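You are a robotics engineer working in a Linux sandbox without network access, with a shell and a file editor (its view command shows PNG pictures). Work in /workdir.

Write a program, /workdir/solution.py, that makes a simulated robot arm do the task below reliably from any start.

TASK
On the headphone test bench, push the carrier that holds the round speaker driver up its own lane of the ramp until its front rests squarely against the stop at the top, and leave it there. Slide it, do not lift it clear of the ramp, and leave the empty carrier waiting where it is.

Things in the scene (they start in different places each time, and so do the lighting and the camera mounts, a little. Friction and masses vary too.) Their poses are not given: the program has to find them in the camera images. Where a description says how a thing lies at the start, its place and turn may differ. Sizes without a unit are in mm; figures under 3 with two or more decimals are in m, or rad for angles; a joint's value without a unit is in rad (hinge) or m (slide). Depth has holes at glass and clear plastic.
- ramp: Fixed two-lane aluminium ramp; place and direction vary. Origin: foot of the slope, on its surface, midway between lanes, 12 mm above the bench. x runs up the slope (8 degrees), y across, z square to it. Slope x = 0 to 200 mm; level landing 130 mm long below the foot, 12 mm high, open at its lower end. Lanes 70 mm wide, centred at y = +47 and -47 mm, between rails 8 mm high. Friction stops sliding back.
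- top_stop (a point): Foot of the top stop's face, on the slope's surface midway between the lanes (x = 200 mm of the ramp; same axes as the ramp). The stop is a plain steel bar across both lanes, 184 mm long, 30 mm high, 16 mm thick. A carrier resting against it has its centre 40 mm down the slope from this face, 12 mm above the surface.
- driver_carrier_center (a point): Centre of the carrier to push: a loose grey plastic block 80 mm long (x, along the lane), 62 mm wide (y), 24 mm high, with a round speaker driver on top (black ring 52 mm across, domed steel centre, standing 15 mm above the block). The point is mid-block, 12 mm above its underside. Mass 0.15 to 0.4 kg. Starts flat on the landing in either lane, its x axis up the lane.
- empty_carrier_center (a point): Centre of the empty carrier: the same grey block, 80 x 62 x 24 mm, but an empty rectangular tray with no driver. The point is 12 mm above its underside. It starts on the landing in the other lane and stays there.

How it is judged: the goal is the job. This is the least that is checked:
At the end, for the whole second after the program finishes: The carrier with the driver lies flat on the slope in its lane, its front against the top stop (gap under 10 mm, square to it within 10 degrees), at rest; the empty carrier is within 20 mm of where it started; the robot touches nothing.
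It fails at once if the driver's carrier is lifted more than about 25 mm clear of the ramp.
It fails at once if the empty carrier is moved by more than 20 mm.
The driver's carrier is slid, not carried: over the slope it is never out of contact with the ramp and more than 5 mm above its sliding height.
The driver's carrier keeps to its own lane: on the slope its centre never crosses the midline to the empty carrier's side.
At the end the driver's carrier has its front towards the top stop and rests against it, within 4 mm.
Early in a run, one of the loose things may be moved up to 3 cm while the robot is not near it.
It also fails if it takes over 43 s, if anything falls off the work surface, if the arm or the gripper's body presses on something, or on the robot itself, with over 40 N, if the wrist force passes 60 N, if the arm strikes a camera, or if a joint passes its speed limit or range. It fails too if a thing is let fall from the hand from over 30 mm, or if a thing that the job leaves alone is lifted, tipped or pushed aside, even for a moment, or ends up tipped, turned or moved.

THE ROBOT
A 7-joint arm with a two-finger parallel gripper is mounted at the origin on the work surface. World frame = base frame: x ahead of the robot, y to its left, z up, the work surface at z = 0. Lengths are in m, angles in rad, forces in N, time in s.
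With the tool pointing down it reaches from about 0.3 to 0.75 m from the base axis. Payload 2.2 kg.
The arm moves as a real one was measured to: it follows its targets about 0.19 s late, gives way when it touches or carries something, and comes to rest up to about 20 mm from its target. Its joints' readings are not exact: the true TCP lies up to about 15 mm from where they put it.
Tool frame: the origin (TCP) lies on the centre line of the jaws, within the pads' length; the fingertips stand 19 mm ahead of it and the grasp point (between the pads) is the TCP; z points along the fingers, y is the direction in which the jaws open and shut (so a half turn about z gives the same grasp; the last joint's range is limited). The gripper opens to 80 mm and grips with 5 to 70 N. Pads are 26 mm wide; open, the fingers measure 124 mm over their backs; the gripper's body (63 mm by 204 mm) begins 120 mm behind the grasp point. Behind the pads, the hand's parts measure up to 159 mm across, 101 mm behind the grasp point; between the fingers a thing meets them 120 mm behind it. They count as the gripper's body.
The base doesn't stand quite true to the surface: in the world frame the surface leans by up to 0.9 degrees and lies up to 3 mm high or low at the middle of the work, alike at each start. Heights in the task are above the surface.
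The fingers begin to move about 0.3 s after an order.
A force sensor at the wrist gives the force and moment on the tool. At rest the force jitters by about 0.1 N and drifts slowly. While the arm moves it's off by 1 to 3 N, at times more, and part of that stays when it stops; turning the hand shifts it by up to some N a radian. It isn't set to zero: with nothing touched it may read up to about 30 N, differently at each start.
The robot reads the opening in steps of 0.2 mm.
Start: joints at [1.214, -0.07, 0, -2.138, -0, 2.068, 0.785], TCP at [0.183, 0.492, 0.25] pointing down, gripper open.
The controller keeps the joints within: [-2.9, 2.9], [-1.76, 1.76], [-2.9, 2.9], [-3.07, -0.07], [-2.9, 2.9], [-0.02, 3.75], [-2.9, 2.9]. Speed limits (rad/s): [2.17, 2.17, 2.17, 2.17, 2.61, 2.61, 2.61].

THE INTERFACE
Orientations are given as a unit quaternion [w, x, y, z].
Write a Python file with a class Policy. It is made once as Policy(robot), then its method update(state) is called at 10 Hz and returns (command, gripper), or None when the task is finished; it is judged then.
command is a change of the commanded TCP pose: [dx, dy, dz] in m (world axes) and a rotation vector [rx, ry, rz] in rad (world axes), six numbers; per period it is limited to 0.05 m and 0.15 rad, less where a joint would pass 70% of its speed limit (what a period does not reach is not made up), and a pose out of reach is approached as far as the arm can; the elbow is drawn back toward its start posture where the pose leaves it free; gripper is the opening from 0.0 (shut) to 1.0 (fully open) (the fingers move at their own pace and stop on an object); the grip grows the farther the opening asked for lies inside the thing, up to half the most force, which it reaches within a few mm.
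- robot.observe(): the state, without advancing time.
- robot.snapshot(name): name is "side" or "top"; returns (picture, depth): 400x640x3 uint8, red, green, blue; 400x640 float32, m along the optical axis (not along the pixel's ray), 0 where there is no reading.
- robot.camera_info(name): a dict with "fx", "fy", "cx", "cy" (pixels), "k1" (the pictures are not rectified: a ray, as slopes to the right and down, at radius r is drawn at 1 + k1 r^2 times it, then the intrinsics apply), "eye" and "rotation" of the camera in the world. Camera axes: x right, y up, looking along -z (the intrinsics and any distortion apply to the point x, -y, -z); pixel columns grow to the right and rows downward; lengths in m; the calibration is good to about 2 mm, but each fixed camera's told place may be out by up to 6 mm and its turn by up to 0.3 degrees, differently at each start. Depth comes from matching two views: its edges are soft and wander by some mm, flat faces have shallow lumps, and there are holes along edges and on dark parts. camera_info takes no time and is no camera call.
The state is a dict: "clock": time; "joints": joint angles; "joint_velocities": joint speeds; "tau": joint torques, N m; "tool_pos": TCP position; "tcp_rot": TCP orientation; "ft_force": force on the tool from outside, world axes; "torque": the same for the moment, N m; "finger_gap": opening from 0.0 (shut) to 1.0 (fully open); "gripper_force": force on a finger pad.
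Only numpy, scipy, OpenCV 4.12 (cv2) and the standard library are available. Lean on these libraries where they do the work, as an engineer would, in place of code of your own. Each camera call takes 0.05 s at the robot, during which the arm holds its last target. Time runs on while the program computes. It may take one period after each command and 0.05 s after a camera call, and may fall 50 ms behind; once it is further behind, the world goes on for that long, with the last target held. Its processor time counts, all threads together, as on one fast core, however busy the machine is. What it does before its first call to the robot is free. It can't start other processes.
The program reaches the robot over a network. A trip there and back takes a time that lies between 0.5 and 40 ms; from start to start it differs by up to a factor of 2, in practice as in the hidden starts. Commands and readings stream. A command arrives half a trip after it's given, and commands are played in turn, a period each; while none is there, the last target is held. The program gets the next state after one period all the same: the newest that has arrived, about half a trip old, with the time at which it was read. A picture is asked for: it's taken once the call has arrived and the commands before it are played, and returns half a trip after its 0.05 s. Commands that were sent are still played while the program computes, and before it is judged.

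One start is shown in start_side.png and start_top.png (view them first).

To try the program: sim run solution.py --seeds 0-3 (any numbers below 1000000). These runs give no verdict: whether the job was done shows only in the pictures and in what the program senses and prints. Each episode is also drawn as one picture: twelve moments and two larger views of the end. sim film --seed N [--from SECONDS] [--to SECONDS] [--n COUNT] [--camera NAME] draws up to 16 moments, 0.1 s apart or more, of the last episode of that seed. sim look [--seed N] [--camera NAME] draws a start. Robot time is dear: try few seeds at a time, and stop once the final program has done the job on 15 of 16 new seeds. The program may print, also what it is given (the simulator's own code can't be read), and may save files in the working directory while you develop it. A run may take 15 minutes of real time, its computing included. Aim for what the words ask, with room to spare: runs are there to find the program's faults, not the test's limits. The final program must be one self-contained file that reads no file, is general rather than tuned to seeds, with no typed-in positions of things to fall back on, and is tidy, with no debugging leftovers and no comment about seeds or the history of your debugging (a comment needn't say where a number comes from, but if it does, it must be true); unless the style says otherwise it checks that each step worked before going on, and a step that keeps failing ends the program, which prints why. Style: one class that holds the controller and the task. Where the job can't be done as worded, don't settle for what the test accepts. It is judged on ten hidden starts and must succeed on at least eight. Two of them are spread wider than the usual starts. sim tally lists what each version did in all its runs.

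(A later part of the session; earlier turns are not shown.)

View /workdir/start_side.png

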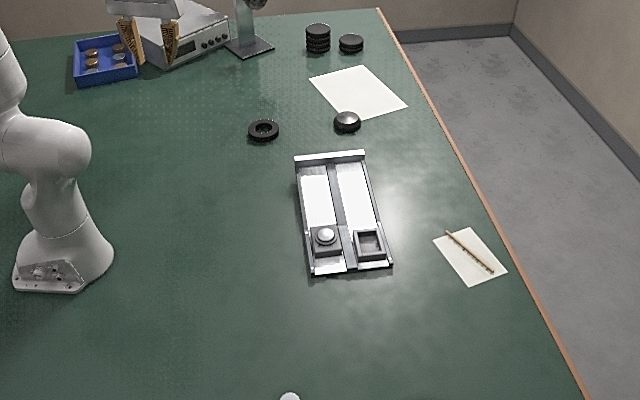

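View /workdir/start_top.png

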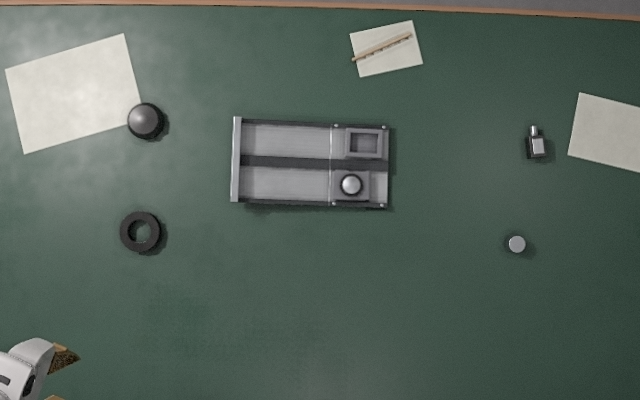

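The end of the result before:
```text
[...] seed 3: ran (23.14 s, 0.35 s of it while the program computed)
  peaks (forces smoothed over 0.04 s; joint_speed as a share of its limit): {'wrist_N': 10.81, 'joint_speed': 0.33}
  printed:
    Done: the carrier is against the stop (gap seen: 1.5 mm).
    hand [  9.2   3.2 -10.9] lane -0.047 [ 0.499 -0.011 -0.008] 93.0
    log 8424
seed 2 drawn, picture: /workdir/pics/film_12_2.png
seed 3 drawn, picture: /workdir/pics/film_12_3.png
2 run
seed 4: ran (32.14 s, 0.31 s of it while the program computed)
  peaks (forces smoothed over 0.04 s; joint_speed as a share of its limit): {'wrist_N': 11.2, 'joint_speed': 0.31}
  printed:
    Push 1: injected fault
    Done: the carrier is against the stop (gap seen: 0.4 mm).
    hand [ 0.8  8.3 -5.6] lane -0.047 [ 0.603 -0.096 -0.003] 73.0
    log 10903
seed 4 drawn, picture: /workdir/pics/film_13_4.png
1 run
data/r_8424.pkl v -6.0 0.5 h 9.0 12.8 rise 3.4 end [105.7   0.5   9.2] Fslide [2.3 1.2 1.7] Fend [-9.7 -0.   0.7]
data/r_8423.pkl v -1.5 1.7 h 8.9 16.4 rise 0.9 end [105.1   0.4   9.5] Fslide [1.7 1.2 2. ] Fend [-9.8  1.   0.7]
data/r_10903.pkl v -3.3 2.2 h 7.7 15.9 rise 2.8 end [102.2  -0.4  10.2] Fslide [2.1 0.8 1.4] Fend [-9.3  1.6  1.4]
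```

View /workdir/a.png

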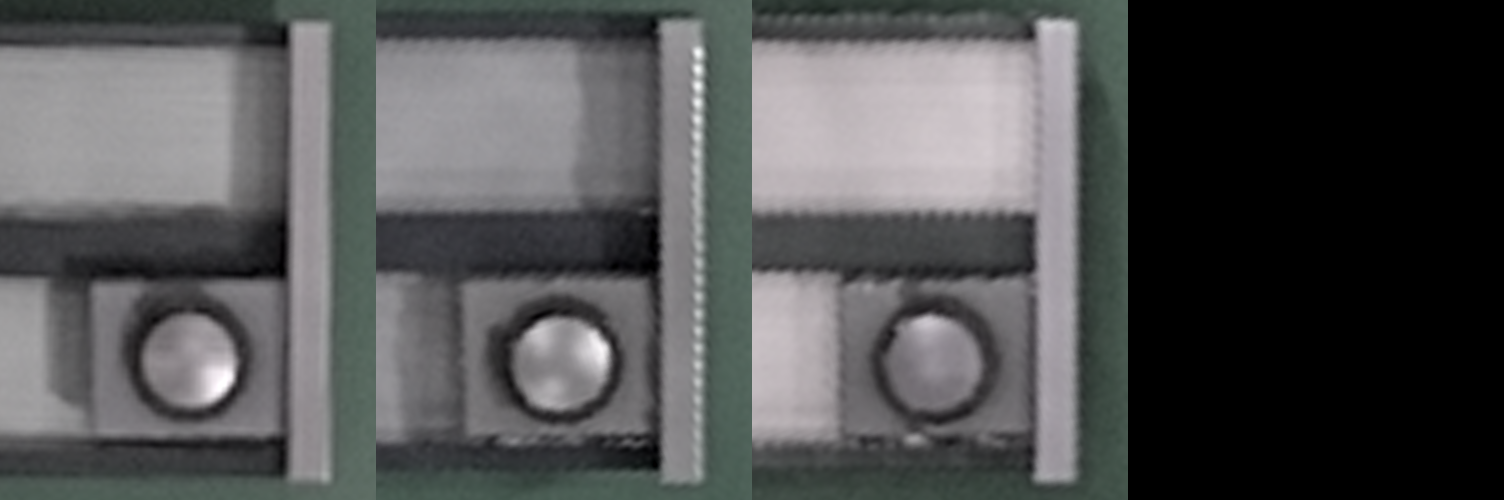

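```bash
cd /workdir; sim run solution.py --seeds 100-107
```

```text
seed 100: ran (22.87 s, 0.28 s of it while the program computed)
  peaks (forces smoothed over 0.04 s; joint_speed as a share of its limit): {'wrist_N': 11.79, 'joint_speed': 0.33}
  printed:
    Done: the carrier is against the stop (gap seen: 1.0 mm).
seed 101: ran (22.67 s, 0.22 s of it while the program computed)
  peaks (forces smoothed over 0.04 s; joint_speed as a share of its limit): {'wrist_N': 10.61, 'joint_speed': 0.33}
  printed:
    Done: the carrier is against the stop (gap seen: 2.5 mm).
seed 102: ran (22.82 s, 0.28 s of it while the program computed)
  peaks (forces smoothed over 0.04 s; joint_speed as a share of its limit): {'wrist_N': 10.47, 'joint_speed': 0.34}
  printed:
    Done: the carrier is against the stop (gap seen: -3.1 mm).
seed 103: ran (23.28 s, 0.24 s of it while the program computed)
  peaks (forces smoothed over 0.04 s; joint_speed as a share of its limit): {'wrist_N': 10.39, 'joint_speed': 0.34}
  printed:
    Done: the carrier is against the stop (gap seen: 0.4 mm).
seed 104: ran (23.32 s, 0.23 s of it while the program computed)
  peaks (forces smoothed over 0.04 s; joint_speed as a share of its limit): {'wrist_N': 10.84, 'joint_speed': 0.32}
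  printed:
    Done: the carrier is against the stop (gap seen: 4.0 mm).
seed 105: ran (22.67 s, 0.28 s of it while the program computed)
  peaks (forces smoothed over 0.04 s; joint_speed as a share of its limit): {'wrist_N': 11.52, 'joint_speed': 0.3}
  printed:
    Done: the carrier is against the stop (gap seen: 1.0 mm).
seed 106: ran (22.5 s, 0.25 s of it while the program computed)
  peaks (forces smoothed over 0.04 s; joint_speed as a share of its limit): {'wrist_N': 11.64, 'joint_speed': 0.34}
  printed:
    Done: the carrier is against the stop (gap seen: -3.6 mm).
seed 107: ran (22.87 s, 0.24 s of it while the program computed)
  peaks (forces smoothed over 0.04 s; joint_speed as a share of its limit): {'wrist_N': 11.57, 'joint_speed': 0.33}
  printed:
    Done: the carrier is against the stop (gap seen: 1.0 mm).
seed 100 drawn, picture: /workdir/pics/film_21_100.png
seed 101 drawn, picture: /workdir/pics/film_21_101.png
seed 102 drawn, picture: /workdir/pics/film_21_102.png
seed 103 drawn, picture: /workdir/pics/film_21_103.png
seed 104 drawn, picture: /workdir/pics/film_21_104.png
seed 105 drawn, picture: /workdir/pics/film_21_105.png
seed 106 drawn, picture: /workdir/pics/film_21_106.png
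seed 107 drawn, picture: /workdir/pics/film_21_107.png
8 run
```

```bash
cd /workdir; cat > ends.py <<'E'
import sys,glob,cv2,numpy as np
T=[]
for s in range(int(sys.argv[1]),int(sys.argv[2])+1):
    im=cv2.imread(glob.glob(f'pics/film_*_{s}.png')[0])
    a=cv2.resize(im[50:190,110:240],(325,350),interpolation=cv2.INTER_CUBIC)
    b=cv2.resize(im[800:1080,820:1080],(325,350),interpolation=cv2.INTER_CUBIC)
    c=cv2.resize(im[775:975,170:370],(350,350),interpolation=cv2.INTER_CUBIC)
    cv2.putText(a,str(s),(5,20),0,.7,(0,255,255),2);T.append(np.hstack([a,b,c]))
cv2.imwrite('a.png',np.vstack([np.hstack(T[k:k+2]) for k in range(0,len(T),2)]))
E
python ends.py 100 107
```

View /workdir/a.png

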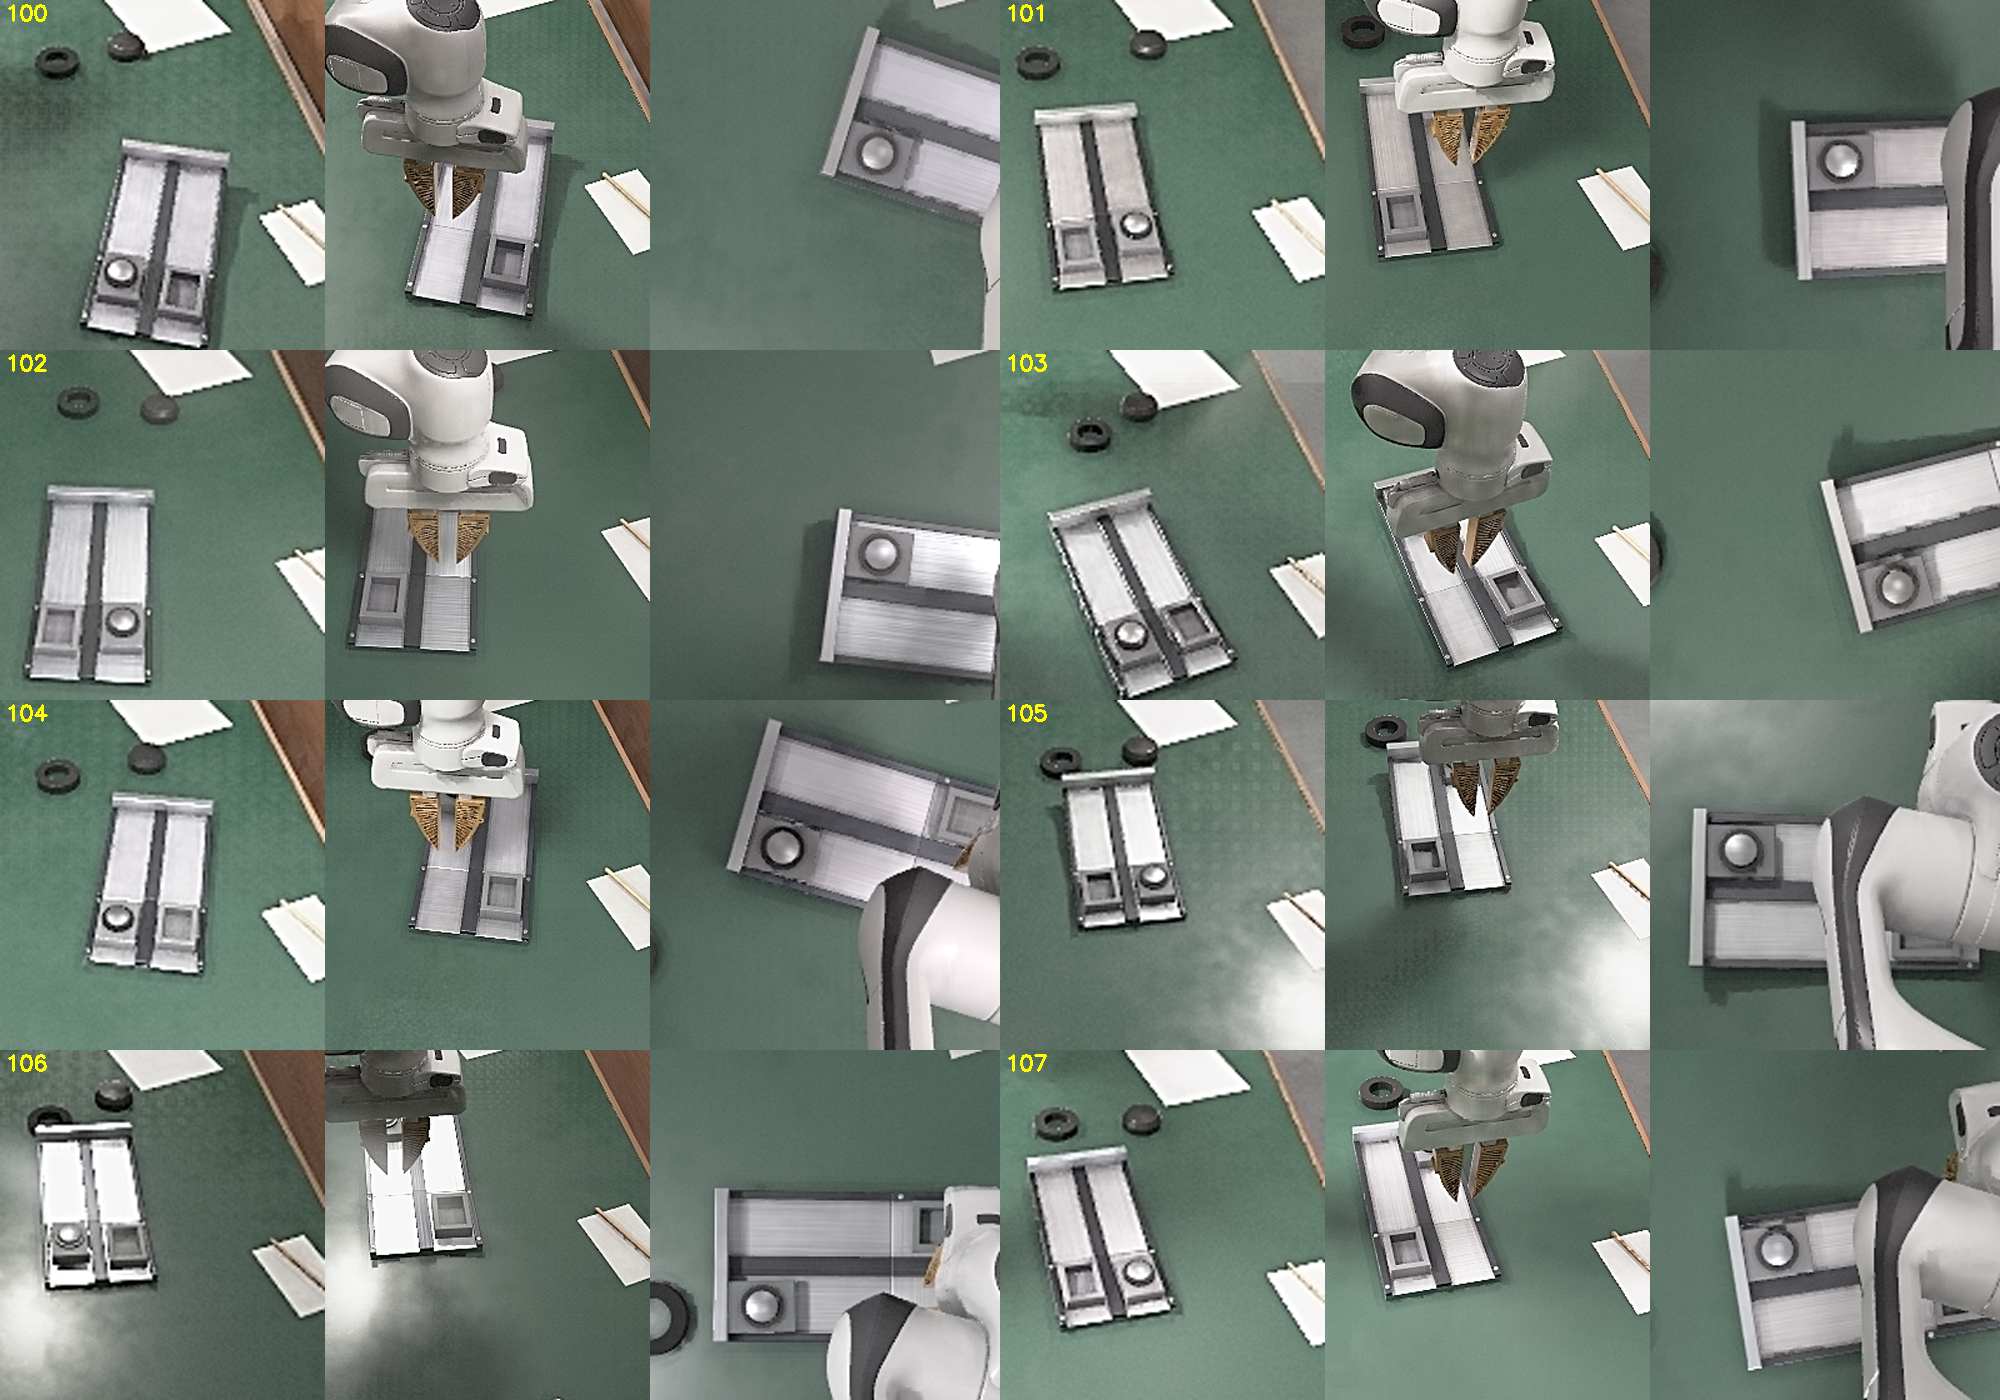

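```bash
cd /workdir; sim run solution.py --seeds 108-115 | grep -v drawn; python ends.py 108 115; sim tally; sed -n 1,125p solution.py
```

View /workdir/a.png

```text
seed 108: ran (23.4 s, 0.36 s of it while the program computed)
  peaks (forces smoothed over 0.04 s; joint_speed as a share of its limit): {'wrist_N': 10.38, 'joint_speed': 0.34}
  printed:
    Done: the carrier is against the stop (gap seen: -1.1 mm).
seed 109: ran (23.57 s, 0.34 s of it while the program computed)
  peaks (forces smoothed over 0.04 s; joint_speed as a share of its limit): {'wrist_N': 12.2, 'joint_speed': 0.34}
  printed:
    Done: the carrier is against the stop (gap seen: -2.6 mm).
seed 110: ran (23.53 s, 0.33 s of it while the program computed)
  peaks (forces smoothed over 0.04 s; joint_speed as a share of its limit): {'wrist_N': 10.06, 'joint_speed': 0.31}
  printed:
    Done: the carrier is against the stop (gap seen: -0.1 mm).
seed 111: ran (23.79 s, 0.42 s of it while the program computed)
  peaks (forces smoothed over 0.04 s; joint_speed as a share of its limit): {'wrist_N': 11.35, 'joint_speed': 0.36}
  printed:
    Done: the carrier is against the stop (gap seen: 1.0 mm).
seed 112: ran (23.87 s, 0.27 s of it while the program computed)
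  peaks (forces smoothed over 0.04 s; joint_speed as a share of its limit): {'wrist_N': 10.62, 'joint_speed': 0.31}
  printed:
    Done: the carrier is against the stop (gap seen: 4.0 mm).
seed 113: ran (23.85 s, 0.33 s of it while the program computed)
  peaks (forces smoothed over 0.04 s; joint_speed as a share of its limit): {'wrist_N': 10.8, 'joint_speed': 0.29}
  printed:
    Done: the carrier is against the stop (gap seen: 3.0 mm).
seed 114: ran (23.84 s, 0.38 s of it while the program computed)
  peaks (forces smoothed over 0.04 s; joint_speed as a share of its limit): {'wrist_N': 11.08, 'joint_speed': 0.35}
  printed:
    Done: the carrier is against the stop (gap seen: -0.6 mm).
seed 115: ran (23.37 s, 0.35 s of it while the program computed)
  peaks (forces smoothed over 0.04 s; joint_speed as a share of its limit): {'wrist_N': 11.35, 'joint_speed': 0.31}
  printed:
    Done: the carrier is against the stop (gap seen: -0.6 mm).
8 run
version 1, probe.py: 6 runs, on seeds 0-5; peak wrist force 0 N, highest fall 0 mm, largest shift of a thing to be left alone 0 mm
version 2, probe2.py: 2 runs, on seeds 0-1; peak wrist force 13 N, highest fall 0 mm, largest shift of a thing to be left alone 0 mm
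version 3, dbg.py: 2 runs, on seeds 0-1; peak wrist force 12 N, highest fall 0 mm, largest shift of a thing to be left alone 0 mm
version 4, dbg.py: 2 runs, on seeds 2-3; peak wrist force 11 N, highest fall 0 mm, largest shift of a thing to be left alone 0 mm
version 5, fault.py: 1 runs, on seeds 4; peak wrist force 11 N, highest fall 0 mm, largest shift of a thing to be left alone 0 mm
version 6, solution.py as it stands: 16 runs, on seeds 100-115; peak wrist force 12 N, highest fall 0 mm, largest shift of a thing to be left alone 0 mm
"""Push the carrier with the speaker driver up its lane until it rests against the top stop.

The ramp is fitted to the depth pictures. The side camera also measures the fingers, so that
its own error and that of the joint readings cancel, and a light touch on the lane gives the
height. The carrier is pushed with two fingertips until the wrist feels the stop.

Ramp frame: origin on the bench under the foot of the slope, u level and along the lanes,
v across them, w up. Lengths are in m, angles in rad, forces in N, times in s.
"""
import cv2
import numpy as np
from scipy.optimize import least_squares
from scipy.spatial.transform import Rotation

# Ramp, carrier and hand
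SLOPE = np.radians(8.0)
SLOPE_LENGTH = 0.200
LANDING_LENGTH = 0.130
LANDING_HEIGHT = 0.012
RAMP_HALF_WIDTH = 0.092
LANE_CENTRE = 0.047
LANE_HALF_WIDTH = 0.035
RAIL_HEIGHT = 0.008
STOP_HEIGHT = 0.030
STOP_THICKNESS = 0.016
CARRIER_HALF = np.array([0.040, 0.031, 0.012])
DRIVER_RADIUS = 0.026
DRIVER_HEIGHT = 0.015
TIP_AHEAD = 0.019
FINGER_HALF_WIDTH = 0.013
# u of the fingertips when the carrier meets the stop
HOME = (SLOPE_LENGTH - 2 * CARRIER_HALF[0] - FINGER_HALF_WIDTH) * np.cos(SLOPE)

# Motion
PERIOD = 0.1
TIME_LIMIT = 43.0
TRIM_GAIN = 0.2          # share of the position error that is corrected per period
TRACK_GAIN = 0.6         # proportional gain on the error across the lane while pushing
SIGHT_HEIGHT = 0.130     # fingertips above the bench while the camera measures them
TRAVEL_HEIGHT = 0.070    # fingertips above the lane when passing over the carrier
PUSH_HEIGHTS = (0.014, 0.009)   # fingertips above the lane at its lower and upper end
PUSH_OPENING = 0.3       # two contacts 24 mm apart keep the carrier straight
STANDOFF = 0.020         # room between fingers and carrier when coming down behind it
PUSH_SPEED = 0.050
CREEP_SPEED = 0.020
TOUCH_FORCE = 5.0
STOP_FORCE = 10.0
GAP_TOLERANCE = 0.005    # about what the depth pictures can tell from no gap
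ATTEMPTS = 3


class Policy:
    """The task is a generator that yields one command per period; a failed step raises."""

    def __init__(self, robot):
        self.robot = robot
        self.state = None
        self.opening = 0.0
        self.target_pos = None          # commanded TCP pose
        self.target_rot = None
        self.rays = {}                  # camera -> world ray of each pixel, per m of depth
        self.ramp = {}                  # camera -> (origin, rotation) of the ramp as it sees it
        self.hand_error = np.zeros(3)   # true fingertips minus joint readings, ramp frame
        self.lane = None                # v of the driver's lane
        self.task = self._run()

    def update(self, state):
        self.state = state
        try:
            command = next(self.task, None)
        except RuntimeError as failure:
            print(f"Stopped: {failure}")
            return None
        return None if command is None else (command, self.opening)

    # ------------------------------------------------------------------ task

    def _run(self):
        self.target_pos = np.array(self.state["tool_pos"])
        self.target_rot = self._tool_rotation()
        carrier = yield from self._retry(self._survey)

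        sighting = np.array([carrier + 0.12, self.lane, SIGHT_HEIGHT])
        yield from self._move(sighting, self._sighting_rotation(sighting), speed=0.25)
        yield from self._settle(sighting, 0.008)
        yield from self._retry(self._sight_fingers)
        self.opening = PUSH_OPENING
        yield from self._touch_lane(sighting[0])

        # A loose thing may have been moved since the survey.
        carrier = yield from self._retry(self._look_before_push)
        for attempt in range(ATTEMPTS):
            if attempt and not self._time_for_push(carrier):
                break
            problem = yield from self._push(carrier)
            carrier = yield from self._retry(lambda: self._find_carrier(self._view("top")))
            gap = SLOPE_LENGTH - CARRIER_HALF[0] - carrier / np.cos(SLOPE)
            if problem is None and gap < GAP_TOLERANCE:
                print(f"Done: the carrier is against the stop (gap seen: {gap * 1e3:.1f} mm).")
                return
            problem = problem or f"the carrier is seen {gap * 1e3:.0f} mm short of the stop"
            print(f"Push {attempt + 1}: {problem}")
        raise RuntimeError(f"no tries or time left, and {problem}")

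    def _retry(self, look):
        """Take a measurement, with new pictures if it fails."""
        for attempt in range(ATTEMPTS):
            try:
                return look()
            except RuntimeError:
                if attempt == ATTEMPTS - 1:
                    raise
            yield from self._hold(0.3)

    def _time_for_push(self, carrier):
        needed = 14.0 + (SLOPE_LENGTH - CARRIER_HALF[0] - carrier) / PUSH_SPEED
        return self.state["clock"] + needed < TIME_LIMIT

    def _touch_lane(self, u):
        """Touch the free lane ahead of the carrier to learn the height of the fingertips."""
        above = self._lane_point(u, 0.030)
        yield from self._move(above, self._push_rotation())
        yield from self._settle(above, 0.005)
        touched = yield from self._lower(u, -0.025, CREEP_SPEED * 1.5)
        yield from self._hold(0.1)
```

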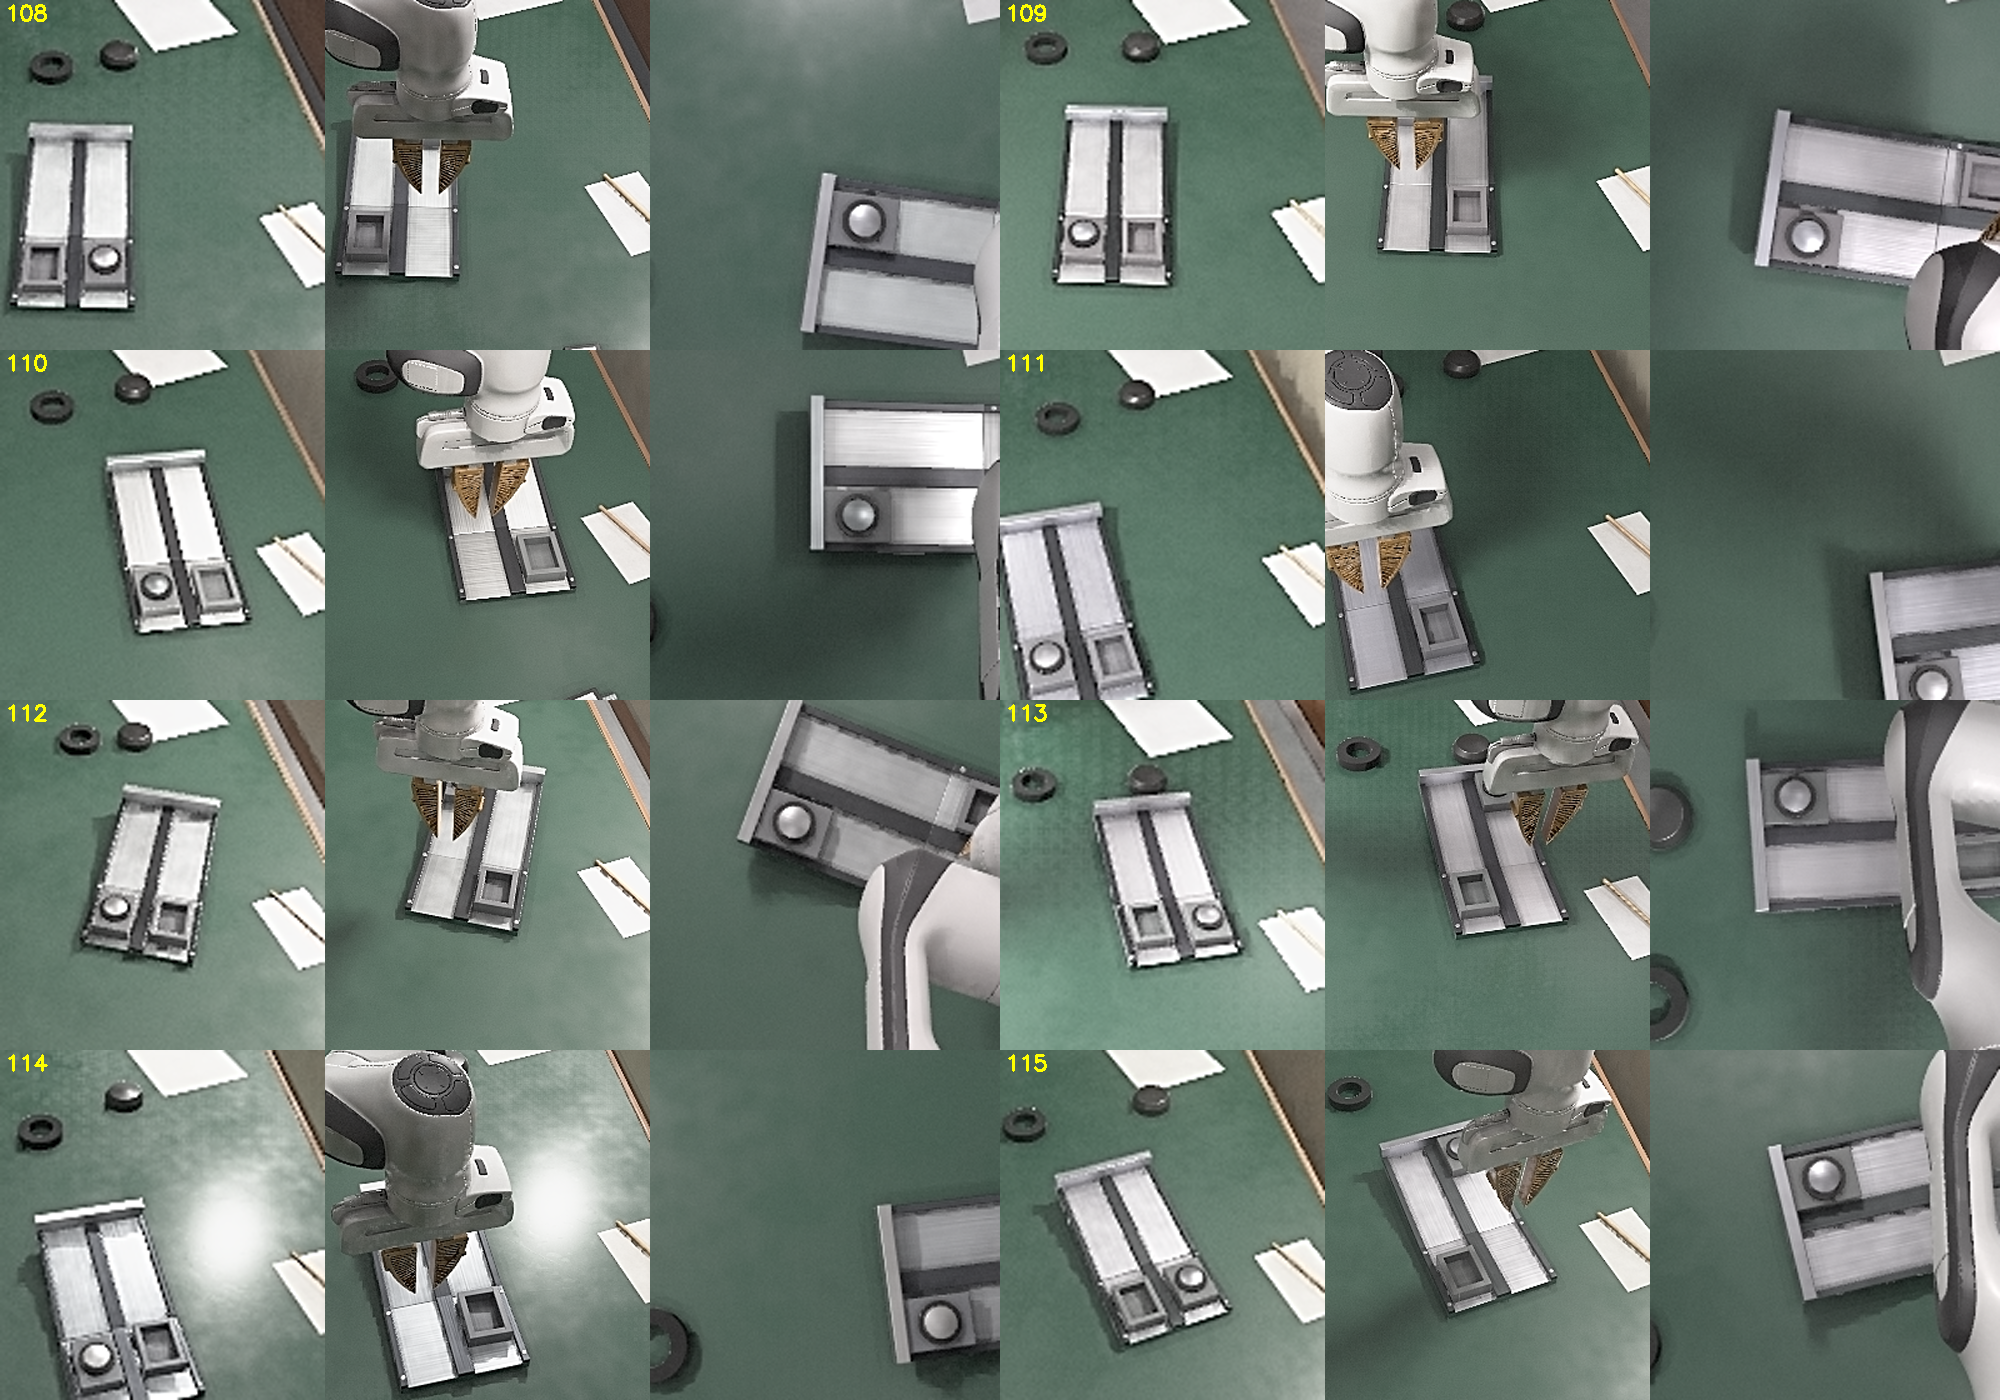

